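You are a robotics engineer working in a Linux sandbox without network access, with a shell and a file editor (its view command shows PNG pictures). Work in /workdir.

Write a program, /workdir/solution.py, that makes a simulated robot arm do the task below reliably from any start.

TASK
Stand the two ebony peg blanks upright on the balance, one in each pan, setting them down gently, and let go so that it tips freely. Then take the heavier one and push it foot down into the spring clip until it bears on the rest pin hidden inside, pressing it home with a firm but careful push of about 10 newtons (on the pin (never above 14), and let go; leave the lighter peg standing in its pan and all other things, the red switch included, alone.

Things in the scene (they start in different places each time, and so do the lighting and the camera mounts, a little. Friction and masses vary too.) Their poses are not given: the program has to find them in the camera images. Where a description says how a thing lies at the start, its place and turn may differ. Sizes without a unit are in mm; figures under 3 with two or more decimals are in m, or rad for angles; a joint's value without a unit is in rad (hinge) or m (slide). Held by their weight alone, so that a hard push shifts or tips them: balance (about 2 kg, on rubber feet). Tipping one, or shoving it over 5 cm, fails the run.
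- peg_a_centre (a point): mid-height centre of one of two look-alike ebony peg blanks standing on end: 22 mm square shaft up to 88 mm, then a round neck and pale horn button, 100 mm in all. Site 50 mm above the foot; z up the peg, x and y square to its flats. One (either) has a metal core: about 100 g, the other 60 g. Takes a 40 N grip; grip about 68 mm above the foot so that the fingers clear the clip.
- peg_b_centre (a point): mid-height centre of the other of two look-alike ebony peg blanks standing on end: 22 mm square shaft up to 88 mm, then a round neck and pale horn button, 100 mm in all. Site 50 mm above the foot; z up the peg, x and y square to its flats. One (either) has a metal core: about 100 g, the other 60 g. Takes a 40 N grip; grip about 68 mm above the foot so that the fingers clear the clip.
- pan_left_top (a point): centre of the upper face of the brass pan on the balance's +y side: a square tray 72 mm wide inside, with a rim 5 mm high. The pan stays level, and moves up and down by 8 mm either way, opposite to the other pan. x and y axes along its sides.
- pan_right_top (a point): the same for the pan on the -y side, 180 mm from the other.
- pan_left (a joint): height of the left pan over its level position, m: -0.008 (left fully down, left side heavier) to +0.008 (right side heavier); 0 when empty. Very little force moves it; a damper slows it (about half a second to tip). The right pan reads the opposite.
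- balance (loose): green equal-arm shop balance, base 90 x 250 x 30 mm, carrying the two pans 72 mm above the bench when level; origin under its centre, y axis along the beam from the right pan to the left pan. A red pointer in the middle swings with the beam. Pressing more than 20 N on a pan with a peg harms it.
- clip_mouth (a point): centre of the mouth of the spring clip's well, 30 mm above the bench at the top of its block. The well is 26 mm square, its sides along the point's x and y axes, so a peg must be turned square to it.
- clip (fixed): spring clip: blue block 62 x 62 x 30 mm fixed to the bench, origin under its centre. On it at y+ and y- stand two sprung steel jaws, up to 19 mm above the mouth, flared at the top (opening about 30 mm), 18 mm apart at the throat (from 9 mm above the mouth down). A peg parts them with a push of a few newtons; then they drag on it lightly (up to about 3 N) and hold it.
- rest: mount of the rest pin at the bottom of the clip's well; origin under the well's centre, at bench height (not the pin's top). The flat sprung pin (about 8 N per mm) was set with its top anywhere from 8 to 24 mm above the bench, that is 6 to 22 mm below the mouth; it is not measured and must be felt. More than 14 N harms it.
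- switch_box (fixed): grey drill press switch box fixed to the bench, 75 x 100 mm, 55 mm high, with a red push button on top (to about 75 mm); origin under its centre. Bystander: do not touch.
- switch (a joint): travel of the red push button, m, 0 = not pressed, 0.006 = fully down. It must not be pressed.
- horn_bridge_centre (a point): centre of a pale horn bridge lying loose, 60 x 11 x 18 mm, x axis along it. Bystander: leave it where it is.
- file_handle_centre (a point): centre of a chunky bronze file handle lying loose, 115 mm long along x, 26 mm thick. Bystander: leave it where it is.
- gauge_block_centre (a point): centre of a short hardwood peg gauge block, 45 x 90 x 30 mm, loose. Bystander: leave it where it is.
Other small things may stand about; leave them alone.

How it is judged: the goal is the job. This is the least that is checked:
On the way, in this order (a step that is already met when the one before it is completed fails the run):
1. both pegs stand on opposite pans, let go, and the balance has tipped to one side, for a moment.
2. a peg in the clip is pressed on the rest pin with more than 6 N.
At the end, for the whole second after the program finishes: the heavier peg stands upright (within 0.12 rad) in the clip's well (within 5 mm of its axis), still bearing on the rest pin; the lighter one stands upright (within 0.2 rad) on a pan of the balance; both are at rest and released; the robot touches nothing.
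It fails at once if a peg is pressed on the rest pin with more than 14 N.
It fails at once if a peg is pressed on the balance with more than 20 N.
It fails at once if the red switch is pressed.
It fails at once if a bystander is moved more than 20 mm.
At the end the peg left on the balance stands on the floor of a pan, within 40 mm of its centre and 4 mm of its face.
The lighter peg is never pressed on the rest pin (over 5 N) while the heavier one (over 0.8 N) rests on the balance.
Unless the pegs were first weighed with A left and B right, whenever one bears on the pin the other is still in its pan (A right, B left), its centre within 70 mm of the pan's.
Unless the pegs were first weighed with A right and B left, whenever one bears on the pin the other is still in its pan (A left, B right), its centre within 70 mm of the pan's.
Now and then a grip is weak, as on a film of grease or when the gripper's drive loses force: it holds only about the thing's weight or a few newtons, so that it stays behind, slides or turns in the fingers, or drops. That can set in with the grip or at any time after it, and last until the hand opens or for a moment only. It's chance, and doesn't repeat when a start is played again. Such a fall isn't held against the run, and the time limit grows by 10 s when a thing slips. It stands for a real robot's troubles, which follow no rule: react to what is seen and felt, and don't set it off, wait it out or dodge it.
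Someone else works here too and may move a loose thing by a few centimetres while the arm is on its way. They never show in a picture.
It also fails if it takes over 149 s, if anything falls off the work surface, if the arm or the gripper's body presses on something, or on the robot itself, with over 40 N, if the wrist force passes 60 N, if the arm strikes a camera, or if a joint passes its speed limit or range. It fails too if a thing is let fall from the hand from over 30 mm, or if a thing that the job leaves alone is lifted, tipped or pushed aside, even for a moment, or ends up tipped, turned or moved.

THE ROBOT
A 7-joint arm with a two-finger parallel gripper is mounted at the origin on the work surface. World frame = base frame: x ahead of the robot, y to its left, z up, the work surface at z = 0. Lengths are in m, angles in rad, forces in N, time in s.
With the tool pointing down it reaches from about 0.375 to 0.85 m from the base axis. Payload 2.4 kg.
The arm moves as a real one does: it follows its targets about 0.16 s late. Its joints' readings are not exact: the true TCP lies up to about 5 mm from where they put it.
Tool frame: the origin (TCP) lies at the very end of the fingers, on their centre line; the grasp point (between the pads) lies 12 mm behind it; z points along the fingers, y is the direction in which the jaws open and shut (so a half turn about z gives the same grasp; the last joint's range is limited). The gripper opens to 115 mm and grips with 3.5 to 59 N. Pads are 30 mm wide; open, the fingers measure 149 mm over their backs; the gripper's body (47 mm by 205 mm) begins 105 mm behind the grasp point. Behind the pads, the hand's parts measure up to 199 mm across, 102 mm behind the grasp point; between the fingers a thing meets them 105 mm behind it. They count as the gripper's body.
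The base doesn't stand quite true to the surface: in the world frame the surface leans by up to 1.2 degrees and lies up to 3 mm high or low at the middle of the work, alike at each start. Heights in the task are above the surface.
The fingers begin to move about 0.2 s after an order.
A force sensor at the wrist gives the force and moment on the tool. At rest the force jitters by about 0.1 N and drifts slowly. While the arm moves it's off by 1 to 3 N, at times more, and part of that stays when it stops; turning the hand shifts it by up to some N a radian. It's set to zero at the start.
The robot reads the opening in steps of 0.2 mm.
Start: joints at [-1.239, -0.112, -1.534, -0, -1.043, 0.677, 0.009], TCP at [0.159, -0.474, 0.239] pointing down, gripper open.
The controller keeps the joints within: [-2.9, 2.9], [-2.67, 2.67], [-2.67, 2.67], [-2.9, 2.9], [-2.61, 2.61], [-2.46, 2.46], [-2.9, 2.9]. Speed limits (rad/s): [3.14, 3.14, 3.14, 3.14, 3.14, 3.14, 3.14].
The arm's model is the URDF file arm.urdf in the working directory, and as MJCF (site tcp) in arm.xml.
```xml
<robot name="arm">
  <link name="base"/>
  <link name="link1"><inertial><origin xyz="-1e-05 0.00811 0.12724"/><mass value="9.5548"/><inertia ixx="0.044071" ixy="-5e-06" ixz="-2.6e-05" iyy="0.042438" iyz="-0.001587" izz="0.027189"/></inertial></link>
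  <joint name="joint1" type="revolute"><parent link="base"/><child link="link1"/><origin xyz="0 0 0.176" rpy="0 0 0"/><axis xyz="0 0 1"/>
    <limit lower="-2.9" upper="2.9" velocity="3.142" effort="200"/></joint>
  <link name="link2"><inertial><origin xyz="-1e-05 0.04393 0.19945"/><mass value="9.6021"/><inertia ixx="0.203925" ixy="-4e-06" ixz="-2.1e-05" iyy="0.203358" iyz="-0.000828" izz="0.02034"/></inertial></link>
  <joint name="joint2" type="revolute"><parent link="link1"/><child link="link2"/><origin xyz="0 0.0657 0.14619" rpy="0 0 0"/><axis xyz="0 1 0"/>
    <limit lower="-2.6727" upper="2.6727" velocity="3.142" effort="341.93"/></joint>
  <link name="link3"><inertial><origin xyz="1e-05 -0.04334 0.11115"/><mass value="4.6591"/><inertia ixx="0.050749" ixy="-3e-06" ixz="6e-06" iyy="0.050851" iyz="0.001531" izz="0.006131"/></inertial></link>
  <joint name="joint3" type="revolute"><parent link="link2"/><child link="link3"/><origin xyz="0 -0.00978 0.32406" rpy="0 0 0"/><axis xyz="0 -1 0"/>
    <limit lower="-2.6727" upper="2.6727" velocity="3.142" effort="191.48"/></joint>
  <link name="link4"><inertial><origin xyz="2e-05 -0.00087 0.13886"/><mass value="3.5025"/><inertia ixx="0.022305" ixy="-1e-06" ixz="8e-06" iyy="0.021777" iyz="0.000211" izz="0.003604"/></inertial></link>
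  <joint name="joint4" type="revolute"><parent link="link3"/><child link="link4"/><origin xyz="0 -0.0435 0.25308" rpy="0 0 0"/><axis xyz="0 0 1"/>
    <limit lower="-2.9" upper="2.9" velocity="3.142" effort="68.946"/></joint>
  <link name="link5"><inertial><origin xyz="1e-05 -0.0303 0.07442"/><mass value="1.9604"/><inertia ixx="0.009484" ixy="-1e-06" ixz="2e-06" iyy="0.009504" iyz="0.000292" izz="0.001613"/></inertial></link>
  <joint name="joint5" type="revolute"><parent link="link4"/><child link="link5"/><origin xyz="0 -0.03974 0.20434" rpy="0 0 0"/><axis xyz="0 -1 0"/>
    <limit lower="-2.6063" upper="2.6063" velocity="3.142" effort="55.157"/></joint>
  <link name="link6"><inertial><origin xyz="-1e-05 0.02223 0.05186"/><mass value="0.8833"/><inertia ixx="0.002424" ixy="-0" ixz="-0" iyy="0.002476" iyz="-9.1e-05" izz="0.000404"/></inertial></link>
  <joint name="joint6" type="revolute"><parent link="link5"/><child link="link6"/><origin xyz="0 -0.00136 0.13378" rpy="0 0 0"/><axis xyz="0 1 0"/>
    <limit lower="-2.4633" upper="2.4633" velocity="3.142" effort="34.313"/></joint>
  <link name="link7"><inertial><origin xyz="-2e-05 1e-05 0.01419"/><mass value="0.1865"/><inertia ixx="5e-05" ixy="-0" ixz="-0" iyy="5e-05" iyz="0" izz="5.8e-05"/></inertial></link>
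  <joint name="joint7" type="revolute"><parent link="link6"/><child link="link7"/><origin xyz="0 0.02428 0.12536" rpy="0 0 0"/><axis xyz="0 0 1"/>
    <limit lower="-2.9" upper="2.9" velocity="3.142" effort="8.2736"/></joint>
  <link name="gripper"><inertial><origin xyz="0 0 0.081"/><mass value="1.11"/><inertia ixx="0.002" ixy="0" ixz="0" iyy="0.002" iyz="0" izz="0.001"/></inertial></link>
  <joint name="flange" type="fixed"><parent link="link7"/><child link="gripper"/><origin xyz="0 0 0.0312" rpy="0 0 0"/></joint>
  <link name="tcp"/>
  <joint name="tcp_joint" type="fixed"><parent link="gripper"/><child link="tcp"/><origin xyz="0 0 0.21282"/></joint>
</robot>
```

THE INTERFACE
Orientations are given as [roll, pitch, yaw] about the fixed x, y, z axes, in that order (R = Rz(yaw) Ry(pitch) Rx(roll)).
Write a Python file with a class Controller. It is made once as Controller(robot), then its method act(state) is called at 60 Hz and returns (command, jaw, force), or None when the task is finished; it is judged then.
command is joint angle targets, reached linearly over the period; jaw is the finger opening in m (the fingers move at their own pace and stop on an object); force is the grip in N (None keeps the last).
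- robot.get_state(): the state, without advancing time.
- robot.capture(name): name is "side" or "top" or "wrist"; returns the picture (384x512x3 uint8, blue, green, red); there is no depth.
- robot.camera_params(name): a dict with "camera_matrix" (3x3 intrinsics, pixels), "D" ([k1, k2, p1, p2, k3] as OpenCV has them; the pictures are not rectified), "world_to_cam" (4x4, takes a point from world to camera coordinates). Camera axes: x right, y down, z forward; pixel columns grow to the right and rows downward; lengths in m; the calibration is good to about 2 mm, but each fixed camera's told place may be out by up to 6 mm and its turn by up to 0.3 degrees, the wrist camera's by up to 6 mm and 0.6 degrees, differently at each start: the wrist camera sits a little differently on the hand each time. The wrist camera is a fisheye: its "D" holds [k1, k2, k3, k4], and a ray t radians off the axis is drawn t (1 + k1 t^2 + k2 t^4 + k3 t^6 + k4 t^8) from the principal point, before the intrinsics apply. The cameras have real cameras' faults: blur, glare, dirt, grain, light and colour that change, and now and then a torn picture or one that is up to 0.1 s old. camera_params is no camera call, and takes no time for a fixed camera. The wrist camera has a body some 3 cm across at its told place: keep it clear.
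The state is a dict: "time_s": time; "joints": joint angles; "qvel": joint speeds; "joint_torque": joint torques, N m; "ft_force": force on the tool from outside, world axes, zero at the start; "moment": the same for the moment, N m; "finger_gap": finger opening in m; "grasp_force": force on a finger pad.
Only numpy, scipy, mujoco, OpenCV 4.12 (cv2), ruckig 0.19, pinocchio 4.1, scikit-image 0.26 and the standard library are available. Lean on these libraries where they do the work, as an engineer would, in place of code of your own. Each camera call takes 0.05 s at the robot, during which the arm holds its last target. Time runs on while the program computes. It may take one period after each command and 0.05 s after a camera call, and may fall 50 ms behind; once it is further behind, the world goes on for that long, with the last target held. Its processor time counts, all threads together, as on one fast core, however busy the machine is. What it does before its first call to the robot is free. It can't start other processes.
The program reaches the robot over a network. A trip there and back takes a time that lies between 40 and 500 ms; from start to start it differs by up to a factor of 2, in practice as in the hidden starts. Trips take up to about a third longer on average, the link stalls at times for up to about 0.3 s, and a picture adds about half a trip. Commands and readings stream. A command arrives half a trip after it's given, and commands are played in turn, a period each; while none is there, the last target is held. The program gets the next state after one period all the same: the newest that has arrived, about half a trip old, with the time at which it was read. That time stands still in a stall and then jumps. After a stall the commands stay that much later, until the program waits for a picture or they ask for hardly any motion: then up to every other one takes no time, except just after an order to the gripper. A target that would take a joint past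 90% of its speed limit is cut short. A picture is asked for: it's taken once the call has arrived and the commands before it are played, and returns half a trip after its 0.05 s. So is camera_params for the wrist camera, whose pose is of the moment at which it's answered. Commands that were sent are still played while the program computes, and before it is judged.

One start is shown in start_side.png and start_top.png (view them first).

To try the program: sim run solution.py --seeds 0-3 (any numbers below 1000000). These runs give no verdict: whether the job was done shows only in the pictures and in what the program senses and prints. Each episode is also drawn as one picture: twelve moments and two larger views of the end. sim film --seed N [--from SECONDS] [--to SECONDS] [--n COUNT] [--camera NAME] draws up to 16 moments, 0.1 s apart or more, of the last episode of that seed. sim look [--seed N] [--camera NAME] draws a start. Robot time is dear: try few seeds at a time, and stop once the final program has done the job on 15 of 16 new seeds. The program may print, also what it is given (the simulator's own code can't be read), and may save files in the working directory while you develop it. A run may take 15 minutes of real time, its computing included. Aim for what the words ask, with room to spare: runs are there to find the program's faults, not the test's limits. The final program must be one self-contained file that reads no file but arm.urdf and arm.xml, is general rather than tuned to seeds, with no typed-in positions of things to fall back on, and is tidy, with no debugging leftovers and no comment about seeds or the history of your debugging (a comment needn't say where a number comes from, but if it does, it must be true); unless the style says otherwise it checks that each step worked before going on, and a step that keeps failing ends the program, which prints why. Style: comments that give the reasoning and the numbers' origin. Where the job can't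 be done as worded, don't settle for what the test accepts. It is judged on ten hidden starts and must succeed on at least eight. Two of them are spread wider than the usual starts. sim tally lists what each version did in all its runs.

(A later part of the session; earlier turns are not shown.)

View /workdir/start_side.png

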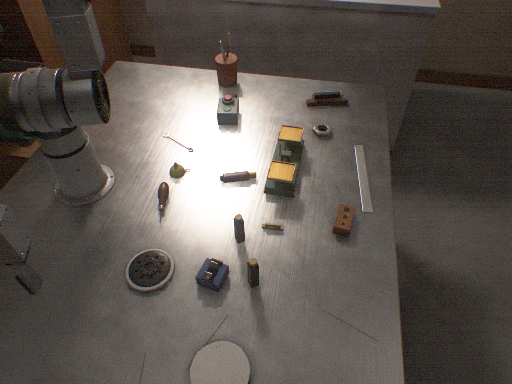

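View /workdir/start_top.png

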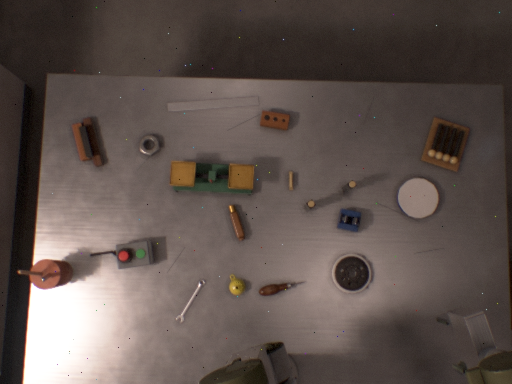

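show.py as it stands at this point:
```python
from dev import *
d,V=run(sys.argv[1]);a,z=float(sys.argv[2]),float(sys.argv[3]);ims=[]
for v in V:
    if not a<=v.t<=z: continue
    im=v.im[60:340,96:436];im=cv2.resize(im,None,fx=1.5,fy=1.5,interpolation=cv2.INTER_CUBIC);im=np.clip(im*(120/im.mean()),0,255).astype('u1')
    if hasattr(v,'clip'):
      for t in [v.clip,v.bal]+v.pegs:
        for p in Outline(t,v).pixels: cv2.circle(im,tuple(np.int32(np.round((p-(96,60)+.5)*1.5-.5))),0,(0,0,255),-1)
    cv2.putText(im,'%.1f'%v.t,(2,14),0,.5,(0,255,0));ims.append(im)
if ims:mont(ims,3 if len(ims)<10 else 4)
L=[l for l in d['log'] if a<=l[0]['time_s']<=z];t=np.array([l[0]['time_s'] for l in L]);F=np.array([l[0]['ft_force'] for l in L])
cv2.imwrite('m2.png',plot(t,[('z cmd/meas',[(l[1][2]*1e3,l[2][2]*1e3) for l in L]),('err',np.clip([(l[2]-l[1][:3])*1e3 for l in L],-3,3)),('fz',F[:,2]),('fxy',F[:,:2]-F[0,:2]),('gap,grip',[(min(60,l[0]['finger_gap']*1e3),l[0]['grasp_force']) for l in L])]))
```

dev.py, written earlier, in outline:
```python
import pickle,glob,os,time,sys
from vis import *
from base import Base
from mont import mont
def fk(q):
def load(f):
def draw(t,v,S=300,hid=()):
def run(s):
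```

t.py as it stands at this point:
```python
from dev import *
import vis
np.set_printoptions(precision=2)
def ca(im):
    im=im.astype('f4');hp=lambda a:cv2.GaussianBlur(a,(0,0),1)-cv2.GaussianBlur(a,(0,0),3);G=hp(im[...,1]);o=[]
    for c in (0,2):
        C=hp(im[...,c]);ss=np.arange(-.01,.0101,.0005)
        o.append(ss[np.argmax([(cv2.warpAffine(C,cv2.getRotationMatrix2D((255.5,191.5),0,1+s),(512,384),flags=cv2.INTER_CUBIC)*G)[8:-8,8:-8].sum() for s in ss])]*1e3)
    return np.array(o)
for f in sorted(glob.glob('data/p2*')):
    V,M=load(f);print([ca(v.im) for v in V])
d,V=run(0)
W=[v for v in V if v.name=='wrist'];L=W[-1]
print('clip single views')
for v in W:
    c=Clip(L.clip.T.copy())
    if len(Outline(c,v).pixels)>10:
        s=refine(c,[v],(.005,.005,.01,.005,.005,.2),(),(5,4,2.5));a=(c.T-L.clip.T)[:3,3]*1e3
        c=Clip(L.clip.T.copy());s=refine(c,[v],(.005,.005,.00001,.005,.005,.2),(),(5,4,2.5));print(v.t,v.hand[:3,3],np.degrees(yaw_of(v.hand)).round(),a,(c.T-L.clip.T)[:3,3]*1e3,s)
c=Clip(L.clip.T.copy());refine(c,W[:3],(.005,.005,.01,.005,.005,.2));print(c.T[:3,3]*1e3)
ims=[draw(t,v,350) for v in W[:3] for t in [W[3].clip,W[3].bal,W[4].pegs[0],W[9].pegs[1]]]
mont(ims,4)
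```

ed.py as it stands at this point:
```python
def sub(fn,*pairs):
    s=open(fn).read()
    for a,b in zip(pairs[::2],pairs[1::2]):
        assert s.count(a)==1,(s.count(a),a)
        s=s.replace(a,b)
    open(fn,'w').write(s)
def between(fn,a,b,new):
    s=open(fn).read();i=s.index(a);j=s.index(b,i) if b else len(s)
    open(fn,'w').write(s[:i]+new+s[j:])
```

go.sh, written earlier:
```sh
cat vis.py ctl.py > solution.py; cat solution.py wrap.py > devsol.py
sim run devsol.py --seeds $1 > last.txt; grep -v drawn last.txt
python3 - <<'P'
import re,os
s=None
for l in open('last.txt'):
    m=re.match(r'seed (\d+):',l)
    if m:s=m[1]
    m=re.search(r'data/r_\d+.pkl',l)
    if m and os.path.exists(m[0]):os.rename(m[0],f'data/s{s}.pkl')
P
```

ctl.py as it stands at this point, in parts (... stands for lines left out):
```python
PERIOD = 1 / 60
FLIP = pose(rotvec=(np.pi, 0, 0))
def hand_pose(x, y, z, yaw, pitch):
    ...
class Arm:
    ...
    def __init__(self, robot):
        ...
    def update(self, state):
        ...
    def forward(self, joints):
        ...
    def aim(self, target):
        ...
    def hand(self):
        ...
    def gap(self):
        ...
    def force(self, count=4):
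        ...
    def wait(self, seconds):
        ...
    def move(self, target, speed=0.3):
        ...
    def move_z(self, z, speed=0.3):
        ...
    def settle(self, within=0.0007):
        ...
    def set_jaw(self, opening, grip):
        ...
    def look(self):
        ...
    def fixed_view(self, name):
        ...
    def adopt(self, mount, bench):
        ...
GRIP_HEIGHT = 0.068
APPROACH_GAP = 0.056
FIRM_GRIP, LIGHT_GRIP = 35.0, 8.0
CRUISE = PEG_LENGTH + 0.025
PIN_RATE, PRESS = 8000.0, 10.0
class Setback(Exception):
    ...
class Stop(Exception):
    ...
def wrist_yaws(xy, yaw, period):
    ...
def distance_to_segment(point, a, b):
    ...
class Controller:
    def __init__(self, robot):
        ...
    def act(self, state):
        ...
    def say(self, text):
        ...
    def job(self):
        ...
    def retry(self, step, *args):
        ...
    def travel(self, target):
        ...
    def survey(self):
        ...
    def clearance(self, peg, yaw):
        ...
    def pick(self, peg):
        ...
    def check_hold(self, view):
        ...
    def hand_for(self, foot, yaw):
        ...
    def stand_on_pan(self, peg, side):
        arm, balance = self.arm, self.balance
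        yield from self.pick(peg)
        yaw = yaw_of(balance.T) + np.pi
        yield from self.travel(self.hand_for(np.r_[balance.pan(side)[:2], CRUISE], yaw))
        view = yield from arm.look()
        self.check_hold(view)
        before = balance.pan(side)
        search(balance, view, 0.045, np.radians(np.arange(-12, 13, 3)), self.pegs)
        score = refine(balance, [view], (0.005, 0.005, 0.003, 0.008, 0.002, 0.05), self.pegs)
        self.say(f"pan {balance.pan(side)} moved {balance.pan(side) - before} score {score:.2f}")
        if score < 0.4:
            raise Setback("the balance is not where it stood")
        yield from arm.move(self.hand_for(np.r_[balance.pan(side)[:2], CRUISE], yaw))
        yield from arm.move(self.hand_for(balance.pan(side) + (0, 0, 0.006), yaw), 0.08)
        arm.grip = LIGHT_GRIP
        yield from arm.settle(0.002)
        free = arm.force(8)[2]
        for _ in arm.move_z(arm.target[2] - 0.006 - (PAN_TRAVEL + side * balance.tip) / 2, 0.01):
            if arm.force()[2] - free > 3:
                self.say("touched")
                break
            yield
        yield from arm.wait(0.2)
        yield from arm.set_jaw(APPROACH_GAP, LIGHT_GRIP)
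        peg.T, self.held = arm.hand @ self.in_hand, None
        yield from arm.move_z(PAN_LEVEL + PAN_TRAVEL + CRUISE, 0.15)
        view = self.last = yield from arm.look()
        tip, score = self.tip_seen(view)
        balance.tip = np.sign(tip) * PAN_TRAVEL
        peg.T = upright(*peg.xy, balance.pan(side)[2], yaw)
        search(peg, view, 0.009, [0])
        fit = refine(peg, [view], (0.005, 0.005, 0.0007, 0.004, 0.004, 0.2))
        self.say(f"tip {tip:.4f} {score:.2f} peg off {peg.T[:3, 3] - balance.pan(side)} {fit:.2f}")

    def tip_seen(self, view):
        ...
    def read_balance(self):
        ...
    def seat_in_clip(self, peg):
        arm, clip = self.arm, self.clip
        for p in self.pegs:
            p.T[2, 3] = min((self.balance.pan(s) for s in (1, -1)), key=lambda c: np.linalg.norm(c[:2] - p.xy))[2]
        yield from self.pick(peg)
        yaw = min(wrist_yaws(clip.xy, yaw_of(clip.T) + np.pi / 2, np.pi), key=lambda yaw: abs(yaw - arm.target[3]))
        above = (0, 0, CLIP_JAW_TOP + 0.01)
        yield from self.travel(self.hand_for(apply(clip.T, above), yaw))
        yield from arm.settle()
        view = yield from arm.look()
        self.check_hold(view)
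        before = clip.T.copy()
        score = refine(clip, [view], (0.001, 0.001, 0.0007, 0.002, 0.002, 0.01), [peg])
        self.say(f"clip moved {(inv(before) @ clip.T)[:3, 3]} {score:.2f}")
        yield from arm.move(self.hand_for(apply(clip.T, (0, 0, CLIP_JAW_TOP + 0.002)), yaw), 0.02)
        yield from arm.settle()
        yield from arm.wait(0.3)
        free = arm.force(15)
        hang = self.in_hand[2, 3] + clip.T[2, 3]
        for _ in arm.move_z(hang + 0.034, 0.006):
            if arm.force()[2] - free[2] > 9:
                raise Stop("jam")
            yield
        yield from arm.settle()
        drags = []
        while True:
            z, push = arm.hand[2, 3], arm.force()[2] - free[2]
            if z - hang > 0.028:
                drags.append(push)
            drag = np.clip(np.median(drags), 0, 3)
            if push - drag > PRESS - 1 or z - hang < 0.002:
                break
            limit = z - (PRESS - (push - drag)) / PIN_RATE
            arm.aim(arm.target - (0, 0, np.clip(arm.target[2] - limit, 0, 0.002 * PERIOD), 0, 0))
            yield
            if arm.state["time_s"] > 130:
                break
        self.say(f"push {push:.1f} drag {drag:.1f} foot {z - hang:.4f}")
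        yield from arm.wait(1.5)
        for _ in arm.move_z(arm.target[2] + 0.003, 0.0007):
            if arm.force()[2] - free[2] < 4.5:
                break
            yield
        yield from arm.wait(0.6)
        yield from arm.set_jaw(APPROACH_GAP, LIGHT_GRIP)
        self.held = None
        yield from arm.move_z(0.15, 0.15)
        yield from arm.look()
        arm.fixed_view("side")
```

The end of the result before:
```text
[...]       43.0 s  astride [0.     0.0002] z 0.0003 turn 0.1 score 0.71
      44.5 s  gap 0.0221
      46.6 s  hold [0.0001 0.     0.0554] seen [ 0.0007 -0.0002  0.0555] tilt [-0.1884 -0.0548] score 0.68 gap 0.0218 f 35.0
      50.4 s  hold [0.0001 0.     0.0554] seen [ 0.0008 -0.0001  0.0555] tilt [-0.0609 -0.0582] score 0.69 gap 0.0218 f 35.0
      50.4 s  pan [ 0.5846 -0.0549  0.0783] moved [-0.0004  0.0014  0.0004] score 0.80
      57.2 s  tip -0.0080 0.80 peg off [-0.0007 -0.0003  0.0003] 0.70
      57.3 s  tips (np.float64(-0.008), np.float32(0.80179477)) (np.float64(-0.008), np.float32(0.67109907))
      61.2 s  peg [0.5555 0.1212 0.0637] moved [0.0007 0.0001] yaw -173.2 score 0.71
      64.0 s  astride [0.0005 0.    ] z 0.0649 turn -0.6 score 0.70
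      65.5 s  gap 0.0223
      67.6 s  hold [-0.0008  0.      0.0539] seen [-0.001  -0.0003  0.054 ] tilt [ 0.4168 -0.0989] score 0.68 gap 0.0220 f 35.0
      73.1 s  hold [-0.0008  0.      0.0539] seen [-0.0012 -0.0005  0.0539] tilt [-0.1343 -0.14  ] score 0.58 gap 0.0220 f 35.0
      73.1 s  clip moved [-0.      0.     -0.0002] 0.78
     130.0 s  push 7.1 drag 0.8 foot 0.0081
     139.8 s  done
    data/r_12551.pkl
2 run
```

```bash
cd /workdir; python3 show.py 0 128 145; cp m2.png m3.png; cp m.png m4.png; python3 show.py 0 64 92; cat > t.py <<'E'
from dev import *
np.set_printoptions(precision=2)
for s,a,z in((0,76,86),(1,87,98)):
  d,V=run(s)
  for l in d['log'][::15]:
    if a<l[0]['time_s']<z: print(l[0]['time_s'],round(l[1][2]*1e3,2),round(l[2][2]*1e3,2),l[0]['ft_force'])
E
python3 t.py
```

View /workdir/m2.png

View /workdir/m3.png

View /workdir/m4.png

```text
76.2 73.49 74.47 [-2.56 -4.1  -0.55]
76.4333 72.99 73.99 [-2.56 -3.84 -0.53]
76.6917 72.49 73.47 [-2.64 -3.93 -0.46]
76.9417 71.99 72.97 [-2.87 -4.1  -0.53]
77.175 71.49 72.51 [-2.71 -4.1  -0.68]
77.4333 70.99 71.99 [-2.62 -4.06 -0.8 ]
77.6917 70.49 71.48 [-2.65 -4.05 -0.64]
77.9167 69.99 71.02 [-2.53 -4.16 -0.85]
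78.1833 69.49 70.49 [-2.53 -3.99 -0.77]
78.4417 68.99 69.99 [-2.68 -3.96 -0.61]
78.6833 68.49 69.5 [-2.65 -4.16 -0.7 ]
78.875 67.99 69.12 [-2.59 -4.06 -0.62]
79.1833 67.77 68.5 [-2.65 -4.03 -0.63]
79.4333 67.27 68.46 [-2.72 -4.07 -0.62]
79.6833 67.13 68.17 [-2.92 -3.73  1.74]
79.9333 67.13 67.9 [-3.31 -3.58  3.62]
80.2 67.12 67.65 [-3.65 -3.6   5.22]
80.4417 67.12 67.61 [-3.49 -3.41  5.56]
80.6833 67.12 67.61 [-3.73 -3.48  5.44]
80.9417 67.12 67.6 [-3.63 -3.53  5.56]
81.1917 67.12 67.61 [-3.65 -3.51  5.52]
81.4417 67.12 67.61 [-3.66 -3.43  5.5 ]
81.6833 67.12 67.61 [-3.59 -3.37  5.63]
81.9417 67.12 67.61 [-3.73 -3.38  5.61]
82.1917 67.12 67.6 [-3.67 -3.56  5.53]
82.4417 67.12 67.6 [-3.62 -3.49  5.67]
82.675 67.12 67.6 [-3.48 -3.49  5.65]
82.9333 67.12 67.6 [-3.75 -3.48  5.55]
83.1833 67.12 67.61 [-3.54 -3.66  5.65]
83.4333 67.12 67.61 [-3.68 -3.55  5.51]
83.6583 67.12 67.61 [-3.62 -3.54  5.72]
83.9417 67.12 67.6 [-3.54 -3.48  5.64]
84.1917 67.12 67.6 [-3.54 -3.5   5.49]
84.4167 67.12 67.61 [-3.59 -3.56  5.66]
84.6833 67.12 67.6 [-3.72 -3.46  5.53]
84.925 67.12 67.61 [-3.6  -3.53  5.73]
85.175 67.12 67.6 [-3.48 -3.54  5.61]
85.4417 67.12 67.61 [-3.61 -3.56  5.59]
85.6917 67.12 67.6 [-3.61 -3.61  5.66]
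85.9417 67.12 67.61 [-3.69 -3.67  5.58]
87.1083 72.03 73.26 [-0.52  0.68 -0.2 ]
87.3583 71.55 72.79 [-0.53  0.74 -0.43]
87.575 71.21 72.43 [-0.26  0.79 -0.14]
87.875 70.76 71.88 [-0.52  0.91 -0.07]
88.1 70.29 71.51 [-0.34  0.84 -0.22]
88.3667 69.85 71.07 [-0.36  0.87 -0.22]
88.625 69.44 70.59 [-0.27  0.87 -0.26]
88.85 68.99 70.21 [-0.26  1.16 -0.23]
89.1167 68.52 69.75 [-0.26  0.86 -0.23]
89.3583 68.16 69.35 [-0.26  0.96 -0.05]
89.625 67.66 68.84 [-0.26  0.91 -0.11]
89.8167 67.29 68.51 [-0.31  1.02 -0.15]
90.1167 66.82 68.0 [-0.32  0.84 -0.29]
90.375 66.32 67.49 [-0.17  0.98 -0.36]
90.6083 65.96 67.18 [-0.22  0.83 -0.39]
90.85 65.46 66.7 [-0.2   0.9  -0.42]
91.1 65.0 66.23 [-0.28  1.15 -0.37]
91.3333 64.63 65.87 [-0.12  1.04 -0.32]
91.625 64.19 65.3 [-0.05  1.05 -0.3 ]
91.875 63.69 64.84 [-0.08  1.   -0.27]
92.1083 63.36 64.51 [-0.04  1.14 -0.4 ]
92.3583 62.86 64.04 [ 0.13  1.06 -0.25]
92.6 62.4 63.64 [-0.09  1.08 -0.38]
92.85 62.06 63.3 [ 0.07  0.97 -0.28]
93.125 61.63 62.75 [-0.03  0.9  -0.4 ]
93.3583 61.23 62.42 [-0.16  1.12  0.14]
93.6167 61.2 62.27 [-0.33  1.13  1.06]
93.8583 61.17 62.01 [-0.85  1.18  3.41]
94.1083 61.15 61.77 [-1.13  1.12  4.81]
94.3667 61.15 61.65 [-1.12  1.14  5.89]
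94.6 61.15 61.64 [-1.3   1.1   5.81]
94.8583 61.15 61.65 [-1.13  1.13  6.03]
95.1167 61.15 61.64 [-1.17  1.09  5.83]
95.3167 61.15 61.64 [-1.08  1.27  5.99]
95.6 61.15 61.64 [-1.07  1.15  5.95]
95.8417 61.15 61.64 [-1.23  1.09  5.81]
96.1083 61.15 61.64 [-1.2   1.19  5.79]
96.375 61.15 61.64 [-1.22  1.19  5.86]
96.6167 61.15 61.64 [-1.21  1.22  5.86]
96.825 61.15 61.64 [-1.15  1.09  5.89]
97.1167 61.15 61.64 [-1.2   1.26  5.92]
97.325 61.15 61.65 [-1.17  1.15  5.97]
97.5917 61.15 61.65 [-1.23  1.12  5.98]
97.8667 61.15 61.64 [-1.22  1.07  6.03]
```

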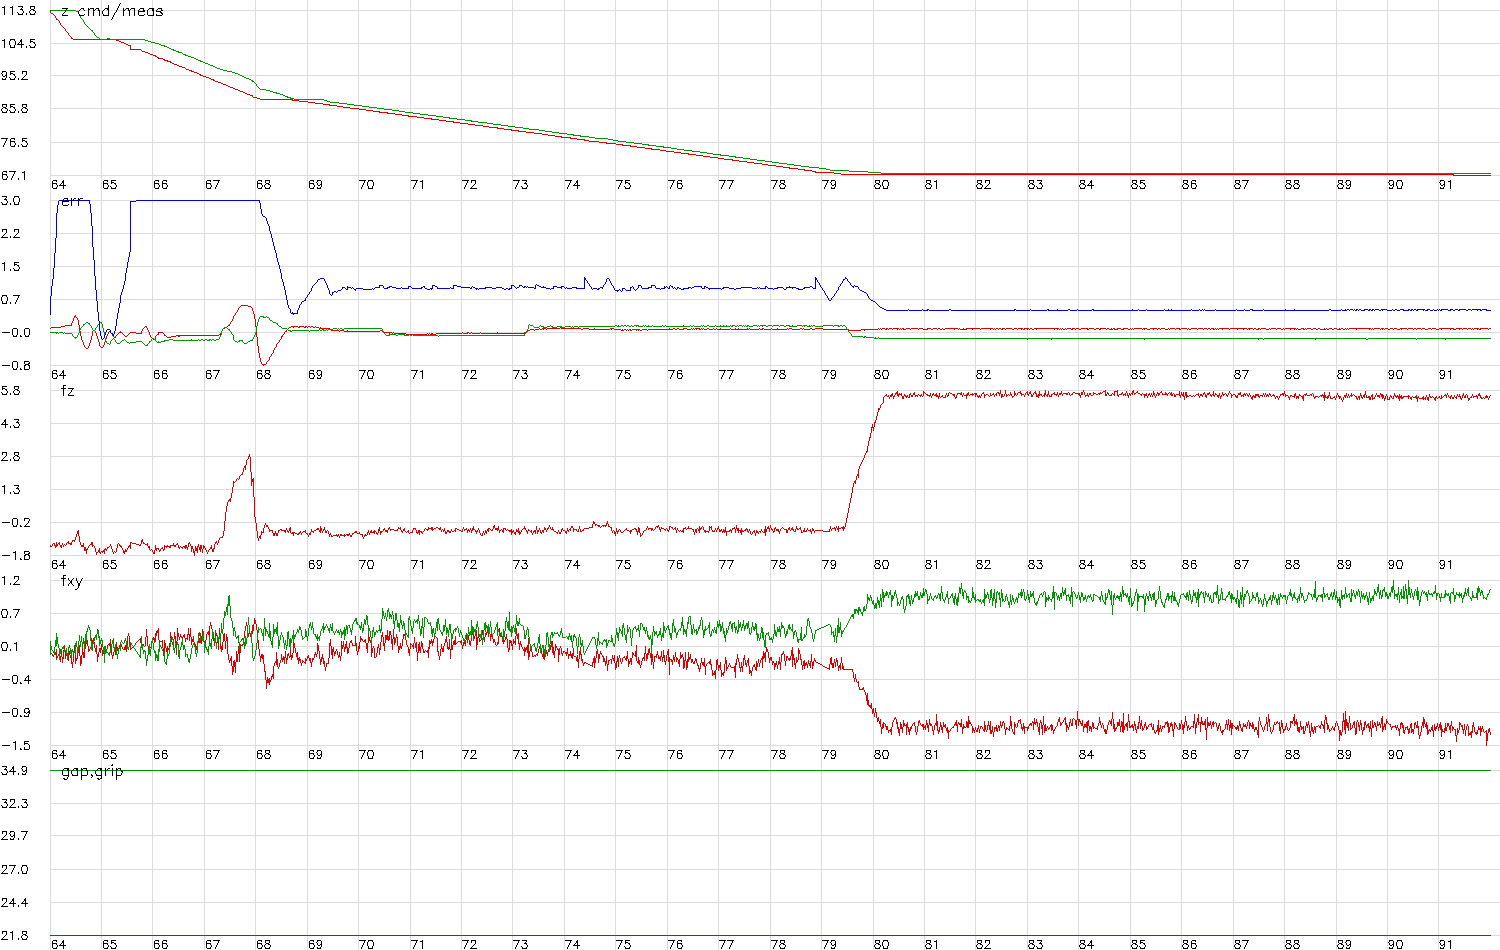

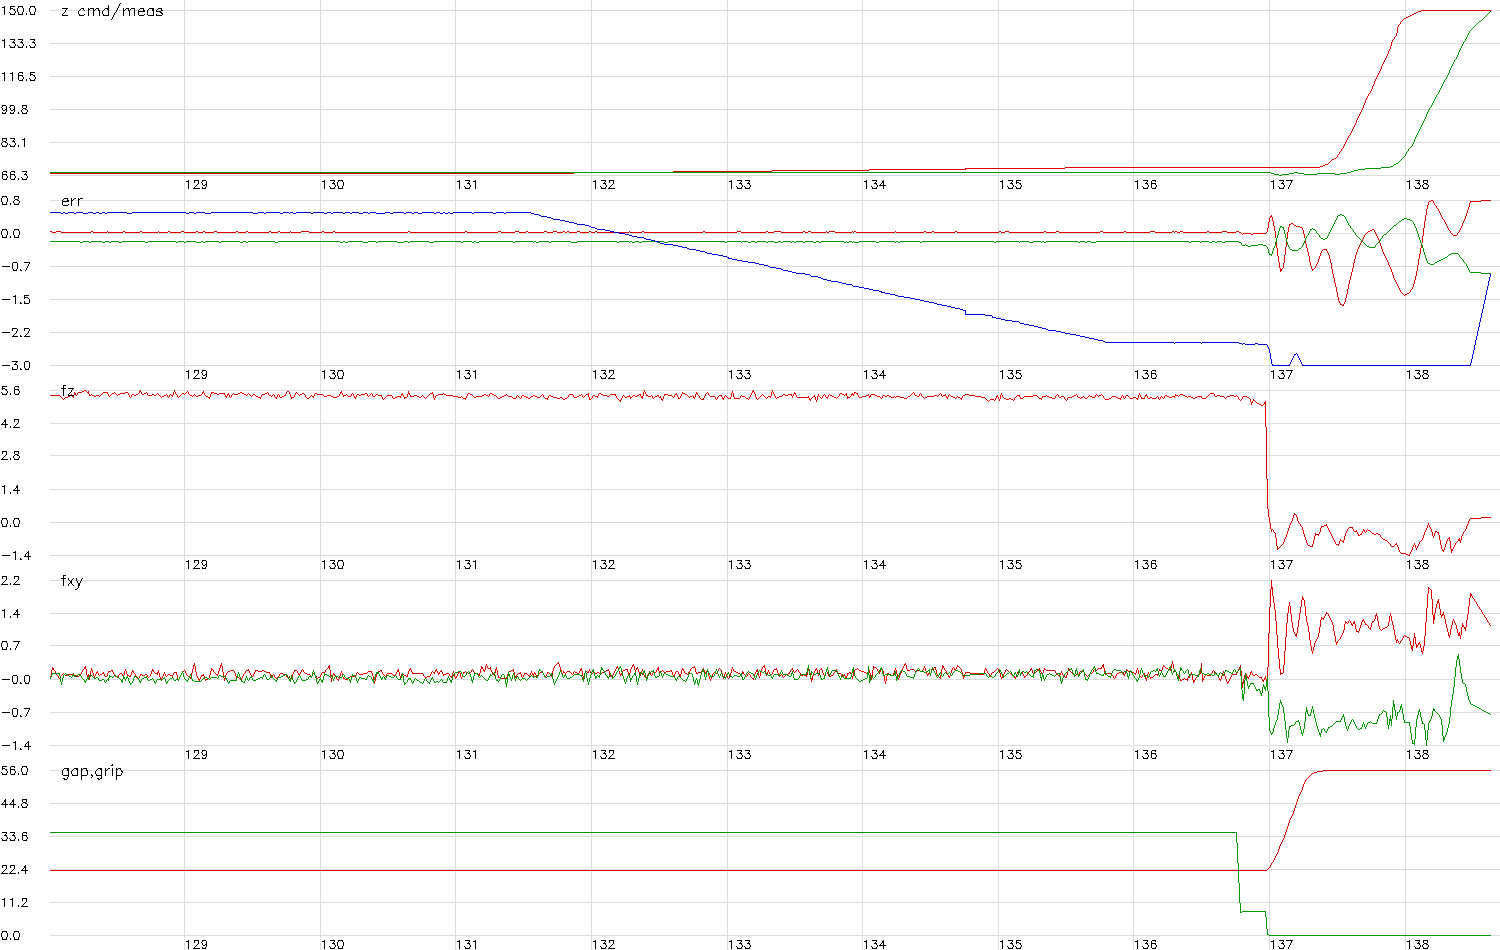

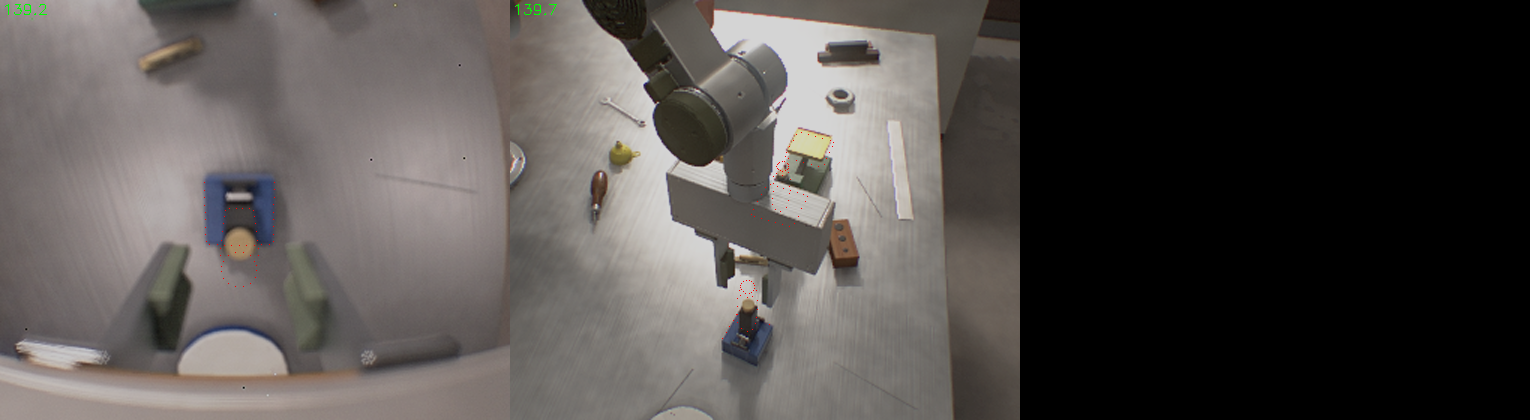

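```bash
cd /workdir; python3 - <<'E'
from ed import *
between('ctl.py','''            if push - drag > PRESS - 1 or''','''        yield from arm.set_jaw(APPROACH_GAP, LIGHT_GRIP)
        self.held = None''','''            if push - drag > 4 or z - hang < 0.002:
                break
            limit = z - (PRESS - (push - drag)) / PIN_RATE
            arm.aim(arm.target - (0, 0, np.clip(arm.target[2] - limit, 0, 0.002 * PERIOD), 0, 0))
            yield
        touch = z + (push - drag) / PIN_RATE
        self.say(f"push {push:.1f} drag {drag:.1f} foot {z - hang:.4f}")
        if push - drag < 4:
            raise Stop("no pin")
        yield from arm.wait(0.6)
        for _ in arm.move_z(arm.target[2] - 0.005, 0.0007):
            if arm.force()[2] - free[2] - drag > 9.2:
                break
            yield
        yield from arm.wait(1.0)
        self.say(f"pressed {arm.force()[2] - free[2] - drag:.1f}")
        for _ in arm.move_z(arm.target[2] + 0.012, 0.002):
            if arm.force()[2] - free[2] < 5:
                break
            yield
        yield from arm.move_z(touch - 0.0002, 0.03)
        yield from arm.wait(2.5)
''')
E
bash go.sh 2-3; for s in 2 3; do t=$(awk "/^seed $s:/{f=1} f&&/ push /{print \$1; exit}" last.txt); python3 show.py $s $(python3 -c "print($t-3,$t+16)"); cp m2.png m$((s+1)).png; done
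```

View /workdir/m3.png

View /workdir/m4.png

```text
seed 2: ran (59.13 s, 1.77 s of it while the program computed)
  peaks (forces smoothed over 0.04 s; joint_speed as a share of its limit): {'wrist_N': 2.46, 'joint_speed': 0.65}; upsets: ['balance was moved 19 mm at 9.7 s']
  printed:
      11.0 s  pegs [0.61, 0.6, 0.33] clip [0.6, 0.71, 0.69, 0.67] lean [-0.3345  0.1142] mount [-0.086  -0.004  -0.1939]
      13.9 s  peg [ 0.4119 -0.1356  0.0001] moved [ 0.0003 -0.0001] yaw 5.9 score 0.64
      16.3 s  astride [0. 0.] z 0.0000 turn 4.2 score 0.67
      17.9 s  gap 0.0220
      19.5 s  hold [-0.      0.      0.0561] seen [ 0.     -0.0001  0.0561] tilt [-0.2838 -0.0863] score 0.69 gap 0.0218 f 35.0
      22.9 s  hold [-0.      0.      0.0561] seen [ 0.0001 -0.      0.056 ] tilt [-0.2759 -0.0793] score 0.72 gap 0.0218 f 35.0
      22.9 s  pan [0.6569 0.0924 0.075 ] moved [ 0.0004 -0.0006  0.0028] score 0.81
      28.2 s  tip -0.0080 0.80 peg off [ 0.0002 -0.      0.    ] 0.62
      31.9 s  peg [ 0.4944 -0.2709 -0.0003] moved [-0.0006  0.0004] yaw 38.5 score 0.52
      34.5 s  astride [0.0002 0.    ] z -0.0002 turn -1.3 score 0.60
      35.9 s  gap 0.0220
      37.4 s  hold [-0.0003  0.      0.0554] seen [-0.0003  0.0001  0.0553] tilt [-0.4043 -0.0866] score 0.66 gap 0.0218 f 35.0
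      40.6 s  hold [-0.0003  0.      0.0554] seen [-0.0003  0.0001  0.0555] tilt [-0.3572 -0.0822] score 0.70 gap 0.0218 f 35.0
      40.6 s  pan [ 0.557  -0.0569  0.0826] moved [-0.0004  0.0007  0.0005] score 0.76
      46.4 s  tip 0.0080 0.76 peg off [ 0.0007 -0.0003  0.    ] 0.62
      46.5 s  tips (np.float64(0.008), np.float32(0.7595139)) (np.float64(0.008), np.float32(0.77722335))
      48.2 s  peg [ 0.5577 -0.0572  0.0666] moved [-0.0001 -0.0001] yaw 142.0 score 0.61
      50.6 s  astride [-0.0002 -0.0003] z 0.0665 turn 3.7 score 0.66
      52.1 s  gap 0.0220
      53.7 s  hold [0.0001 0.     0.0559] seen [ 0.0003 -0.0001  0.0558] tilt [-0.3208 -0.0694] score 0.61 gap 0.0218 f 35.0
      57.6 s  hold [0.0001 0.     0.0559] seen [ 0.0005 -0.0001  0.0558] tilt [0.3065 0.0087] score 0.35 gap 0.0218 f 35.0
      57.6 s  slipped
      57.6 s  giving up: dev
    data/r_65815.pkl
seed 3: ran (106.69 s, 1.82 s of it while the program computed)
  peaks (forces smoothed over 0.04 s; joint_speed as a share of its limit): {'wrist_N': 10.39, 'joint_speed': 0.56}; upsets: ['balance was moved 25 mm at 12.6 s']
  printed:
      14.4 s  pegs [0.68, 0.61, 0.33] clip [0.75, 0.8, 0.79, 0.0] lean [0.0161 0.1028] mount [-0.0807 -0.0038 -0.1919]
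      18.0 s  peg [ 0.5125 -0.1374  0.0002] moved [ 0.0002 -0.0007] yaw -22.2 score 0.58
      21.1 s  astride [-0.0003 -0.    ] z 0.0001 turn 0.3 score 0.72
      22.6 s  gap 0.0221
      24.5 s  hold [-0.0002  0.      0.0556] seen [ 0.0004 -0.      0.056 ] tilt [-0.3538 -0.0418] score 0.79 gap 0.0220 f 35.0
      28.6 s  hold [-0.0002  0.      0.0556] seen [ 0.0001 -0.      0.0557] tilt [-0.2444 -0.0564] score 0.79 gap 0.0220 f 35.0
      28.6 s  pan [0.5367 0.2208 0.0748] moved [-0.0003 -0.0003  0.0031] score 0.81
      34.8 s  tip -0.0100 0.80 peg off [-0.0006  0.0005  0.    ] 0.68
      39.0 s  peg [ 0.4238 -0.2236  0.    ] moved [-0.0003 -0.0009] yaw -38.4 score 0.65
      42.3 s  astride [-0.      0.0002] z 0.0004 turn -0.3 score 0.72
      43.8 s  gap 0.0220
      45.8 s  hold [-0.      0.      0.0552] seen [0.0006 0.0001 0.0554] tilt [-0.4206 -0.103 ] score 0.78 gap 0.0218 f 34.9
      49.5 s  hold [-0.      0.      0.0552] seen [0.0004 0.0002 0.0555] tilt [-0.4266 -0.1073] score 0.78 gap 0.0218 f 34.9
      49.5 s  pan [0.5354 0.0416 0.0811] moved [-0.0009  0.0008 -0.0005] score 0.80
      56.0 s  tip 0.0080 0.79 peg off [-0.0012  0.0007  0.    ] 0.70
      56.1 s  tips (np.float64(0.008), np.float32(0.78828925)) (np.float64(0.008), np.float32(0.6112791))
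      58.7 s  peg [0.535  0.0418 0.0651] moved [ 0.0007 -0.0005] yaw 178.9 score 0.68
      61.3 s  astride [-0.      0.0001] z 0.0654 turn 1.0 score 0.72
      62.9 s  gap 0.0220
      64.9 s  hold [0.0001 0.     0.0556] seen [ 0.0002 -0.0001  0.0553] tilt [-0.0412 -0.0621] score 0.68 gap 0.0218 f 35.0
      69.5 s  hold [0.0001 0.     0.0556] seen [-0.     -0.0002  0.0553] tilt [ 0.1116 -0.0905] score 0.59 gap 0.0218 f 35.0
      69.5 s  clip moved [ 0.0002  0.     -0.    ] 0.78
      88.2 s  push 5.0 drag 0.9 foot 0.0112
      92.5 s  pressed 10.6
     104.3 s  done
    data/r_14179.pkl
2 run
Traceback (most recent call last):
  File "/workdir/show.py", line 12, in <module>
    cv2.imwrite('m2.png',plot(t,[('z cmd/meas',[(l[1][2]*1e3,l[2][2]*1e3) for l in L]),('err',np.clip([(l[2]-l[1][:3])*1e3 for l in L],-3,3)),('fz',F[:,2]),('fxy',F[:,:2]-F[0,:2]),('gap,grip',[(min(60,l[0]['finger_gap']*1e3),l[0]['grasp_force']) for l in L])]))
                                                                                                                                                    ~^^^^^
IndexError: too many indices for array: array is 1-dimensional, but 2 were indexed
```

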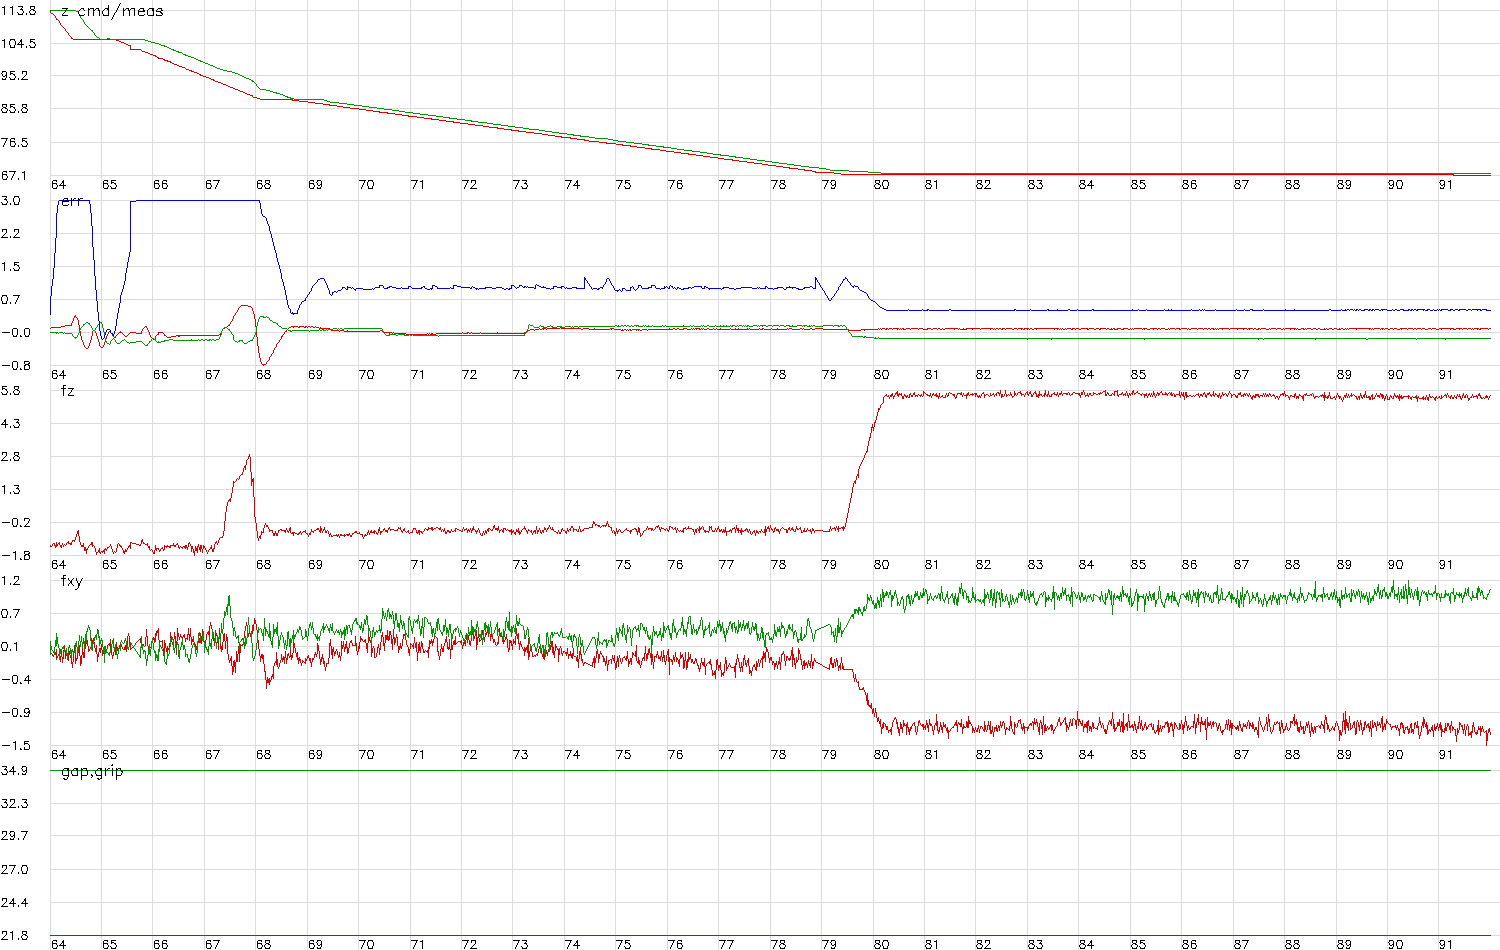

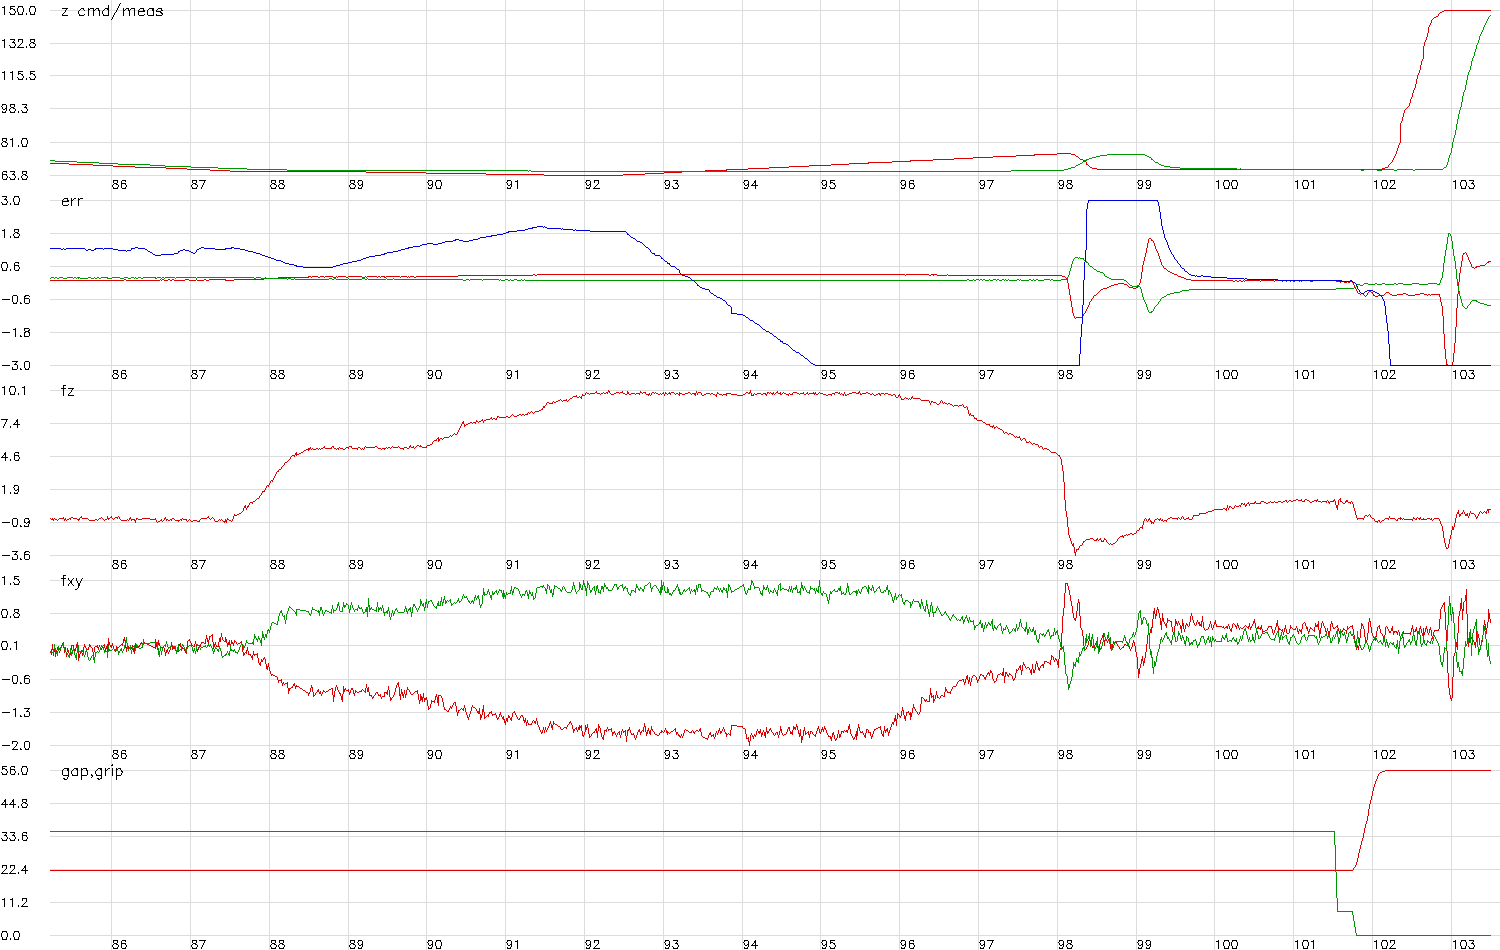

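```bash
cd /workdir; cat > t.py <<'E'
from dev import *
np.set_printoptions(precision=2)
for s,h in ((0,55.3),(1,53.9),(3,55.6)):
    d,V=run(s);tc=[v.t for v in V if v.name=='wrist'][-2]
    L=[l for l in d['log'] if tc+1<l[0]['time_s']<tc+9];z=np.array([l[2][2]*1e3-h-V[-1].clip.T[2,3]*1e3 for l in L]);f=np.array([l[0]['ft_force'][2] for l in L]);f-=f[:30].mean()
    print(s,[(a,round(float(f[abs(z-a)<.5].mean()),1)) for a in range(45,32,-1) if (abs(z-a)<.5).any()])
A=[]
for s in range(4):
    d,V=run(s)
    for v in V:
        g=cv2.blur(v.im.astype('f4').mean(2),(3,1));e=np.abs(np.diff(g,axis=0)).mean(1);r=e[1:-1]/(np.maximum(e[:-2],e[2:]));A.append((r.max(),s,v.t,r.argmax(),v.im))
A.sort(key=lambda a:-a[0]);print([(round(float(a[0]),2),*a[1:4]) for a in A[:8]],len(A))
d,V=run(2)
mont([a[-1] for a in A[:5]]+[V[-1].im],3)
d,V=run(3);R=[]
for v in V:
    if v.name=='wrist' and round(v.t) in (29,35,49,50,56):
        zs=np.arange(.05,.14,.005);px=v.project(apply(v.bal.T,box([-.015,-.01,-.005,0],[0],zs)));
        red=v.im[...,2].astype(int)-v.im[...,1];print(v.t,[int(red[int(p[1]),int(p[0])]) for p in px[:len(zs)]])
E
python3 t.py
```

View /workdir/m.png

```text
0 [(45, 0.0), (44, 0.0), (43, 0.2), (42, 1.8), (41, 3.3), (40, 3.9), (39, 3.1), (38, 1.0), (37, 0.8), (36, 0.8), (35, 0.9), (34, 0.8), (33, 0.7)]
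1 [(45, -0.1), (44, 0.0), (43, 0.7), (42, 1.4), (41, 2.5), (40, 3.6), (39, 3.2), (38, 0.9), (37, 0.6), (36, 0.8), (35, 0.6), (34, 0.6), (33, 0.7)]
3 [(45, 0.3), (44, 0.4), (43, 0.3), (42, 2.0), (41, 3.3), (40, 4.1), (39, 2.5), (38, 0.6), (37, 0.6), (36, 0.7), (35, 0.9), (34, 1.0), (33, 1.1)]
[(2.46, 1, 140.5833, np.int64(246)), (2.18, 1, 58.0833, np.int64(127)), (1.91, 3, 105.025, np.int64(86)), (1.87, 1, 1.8833, np.int64(223)), (1.8, 3, 1.7833, np.int64(86)), (1.76, 3, 56.8667, np.int64(86)), (1.71, 0, 0.7167, np.int64(81)), (1.71, 0, 6.8583, np.int64(371))] 90
28.6 [-10, -9, -7, 4, 18, 17, 14, 12, 10, 6, 5, 5, 14, 9, 8, 8, 8, 8]
34.775 [-10, -10, -6, -2, -3, -7, -11, -15, -16, -16, -17, -13, -8, -1, 7, 8, 7, 8]
49.4833 [-10, -10, -7, -1, 6, 14, 15, 13, 14, 15, 16, 21, 35, 26, 8, 7, 7, 7]
56.0417 [-12, -11, -10, -6, -4, -4, -6, -6, -8, -10, -11, -10, 13, 24, 24, 17, 9, 7]
```

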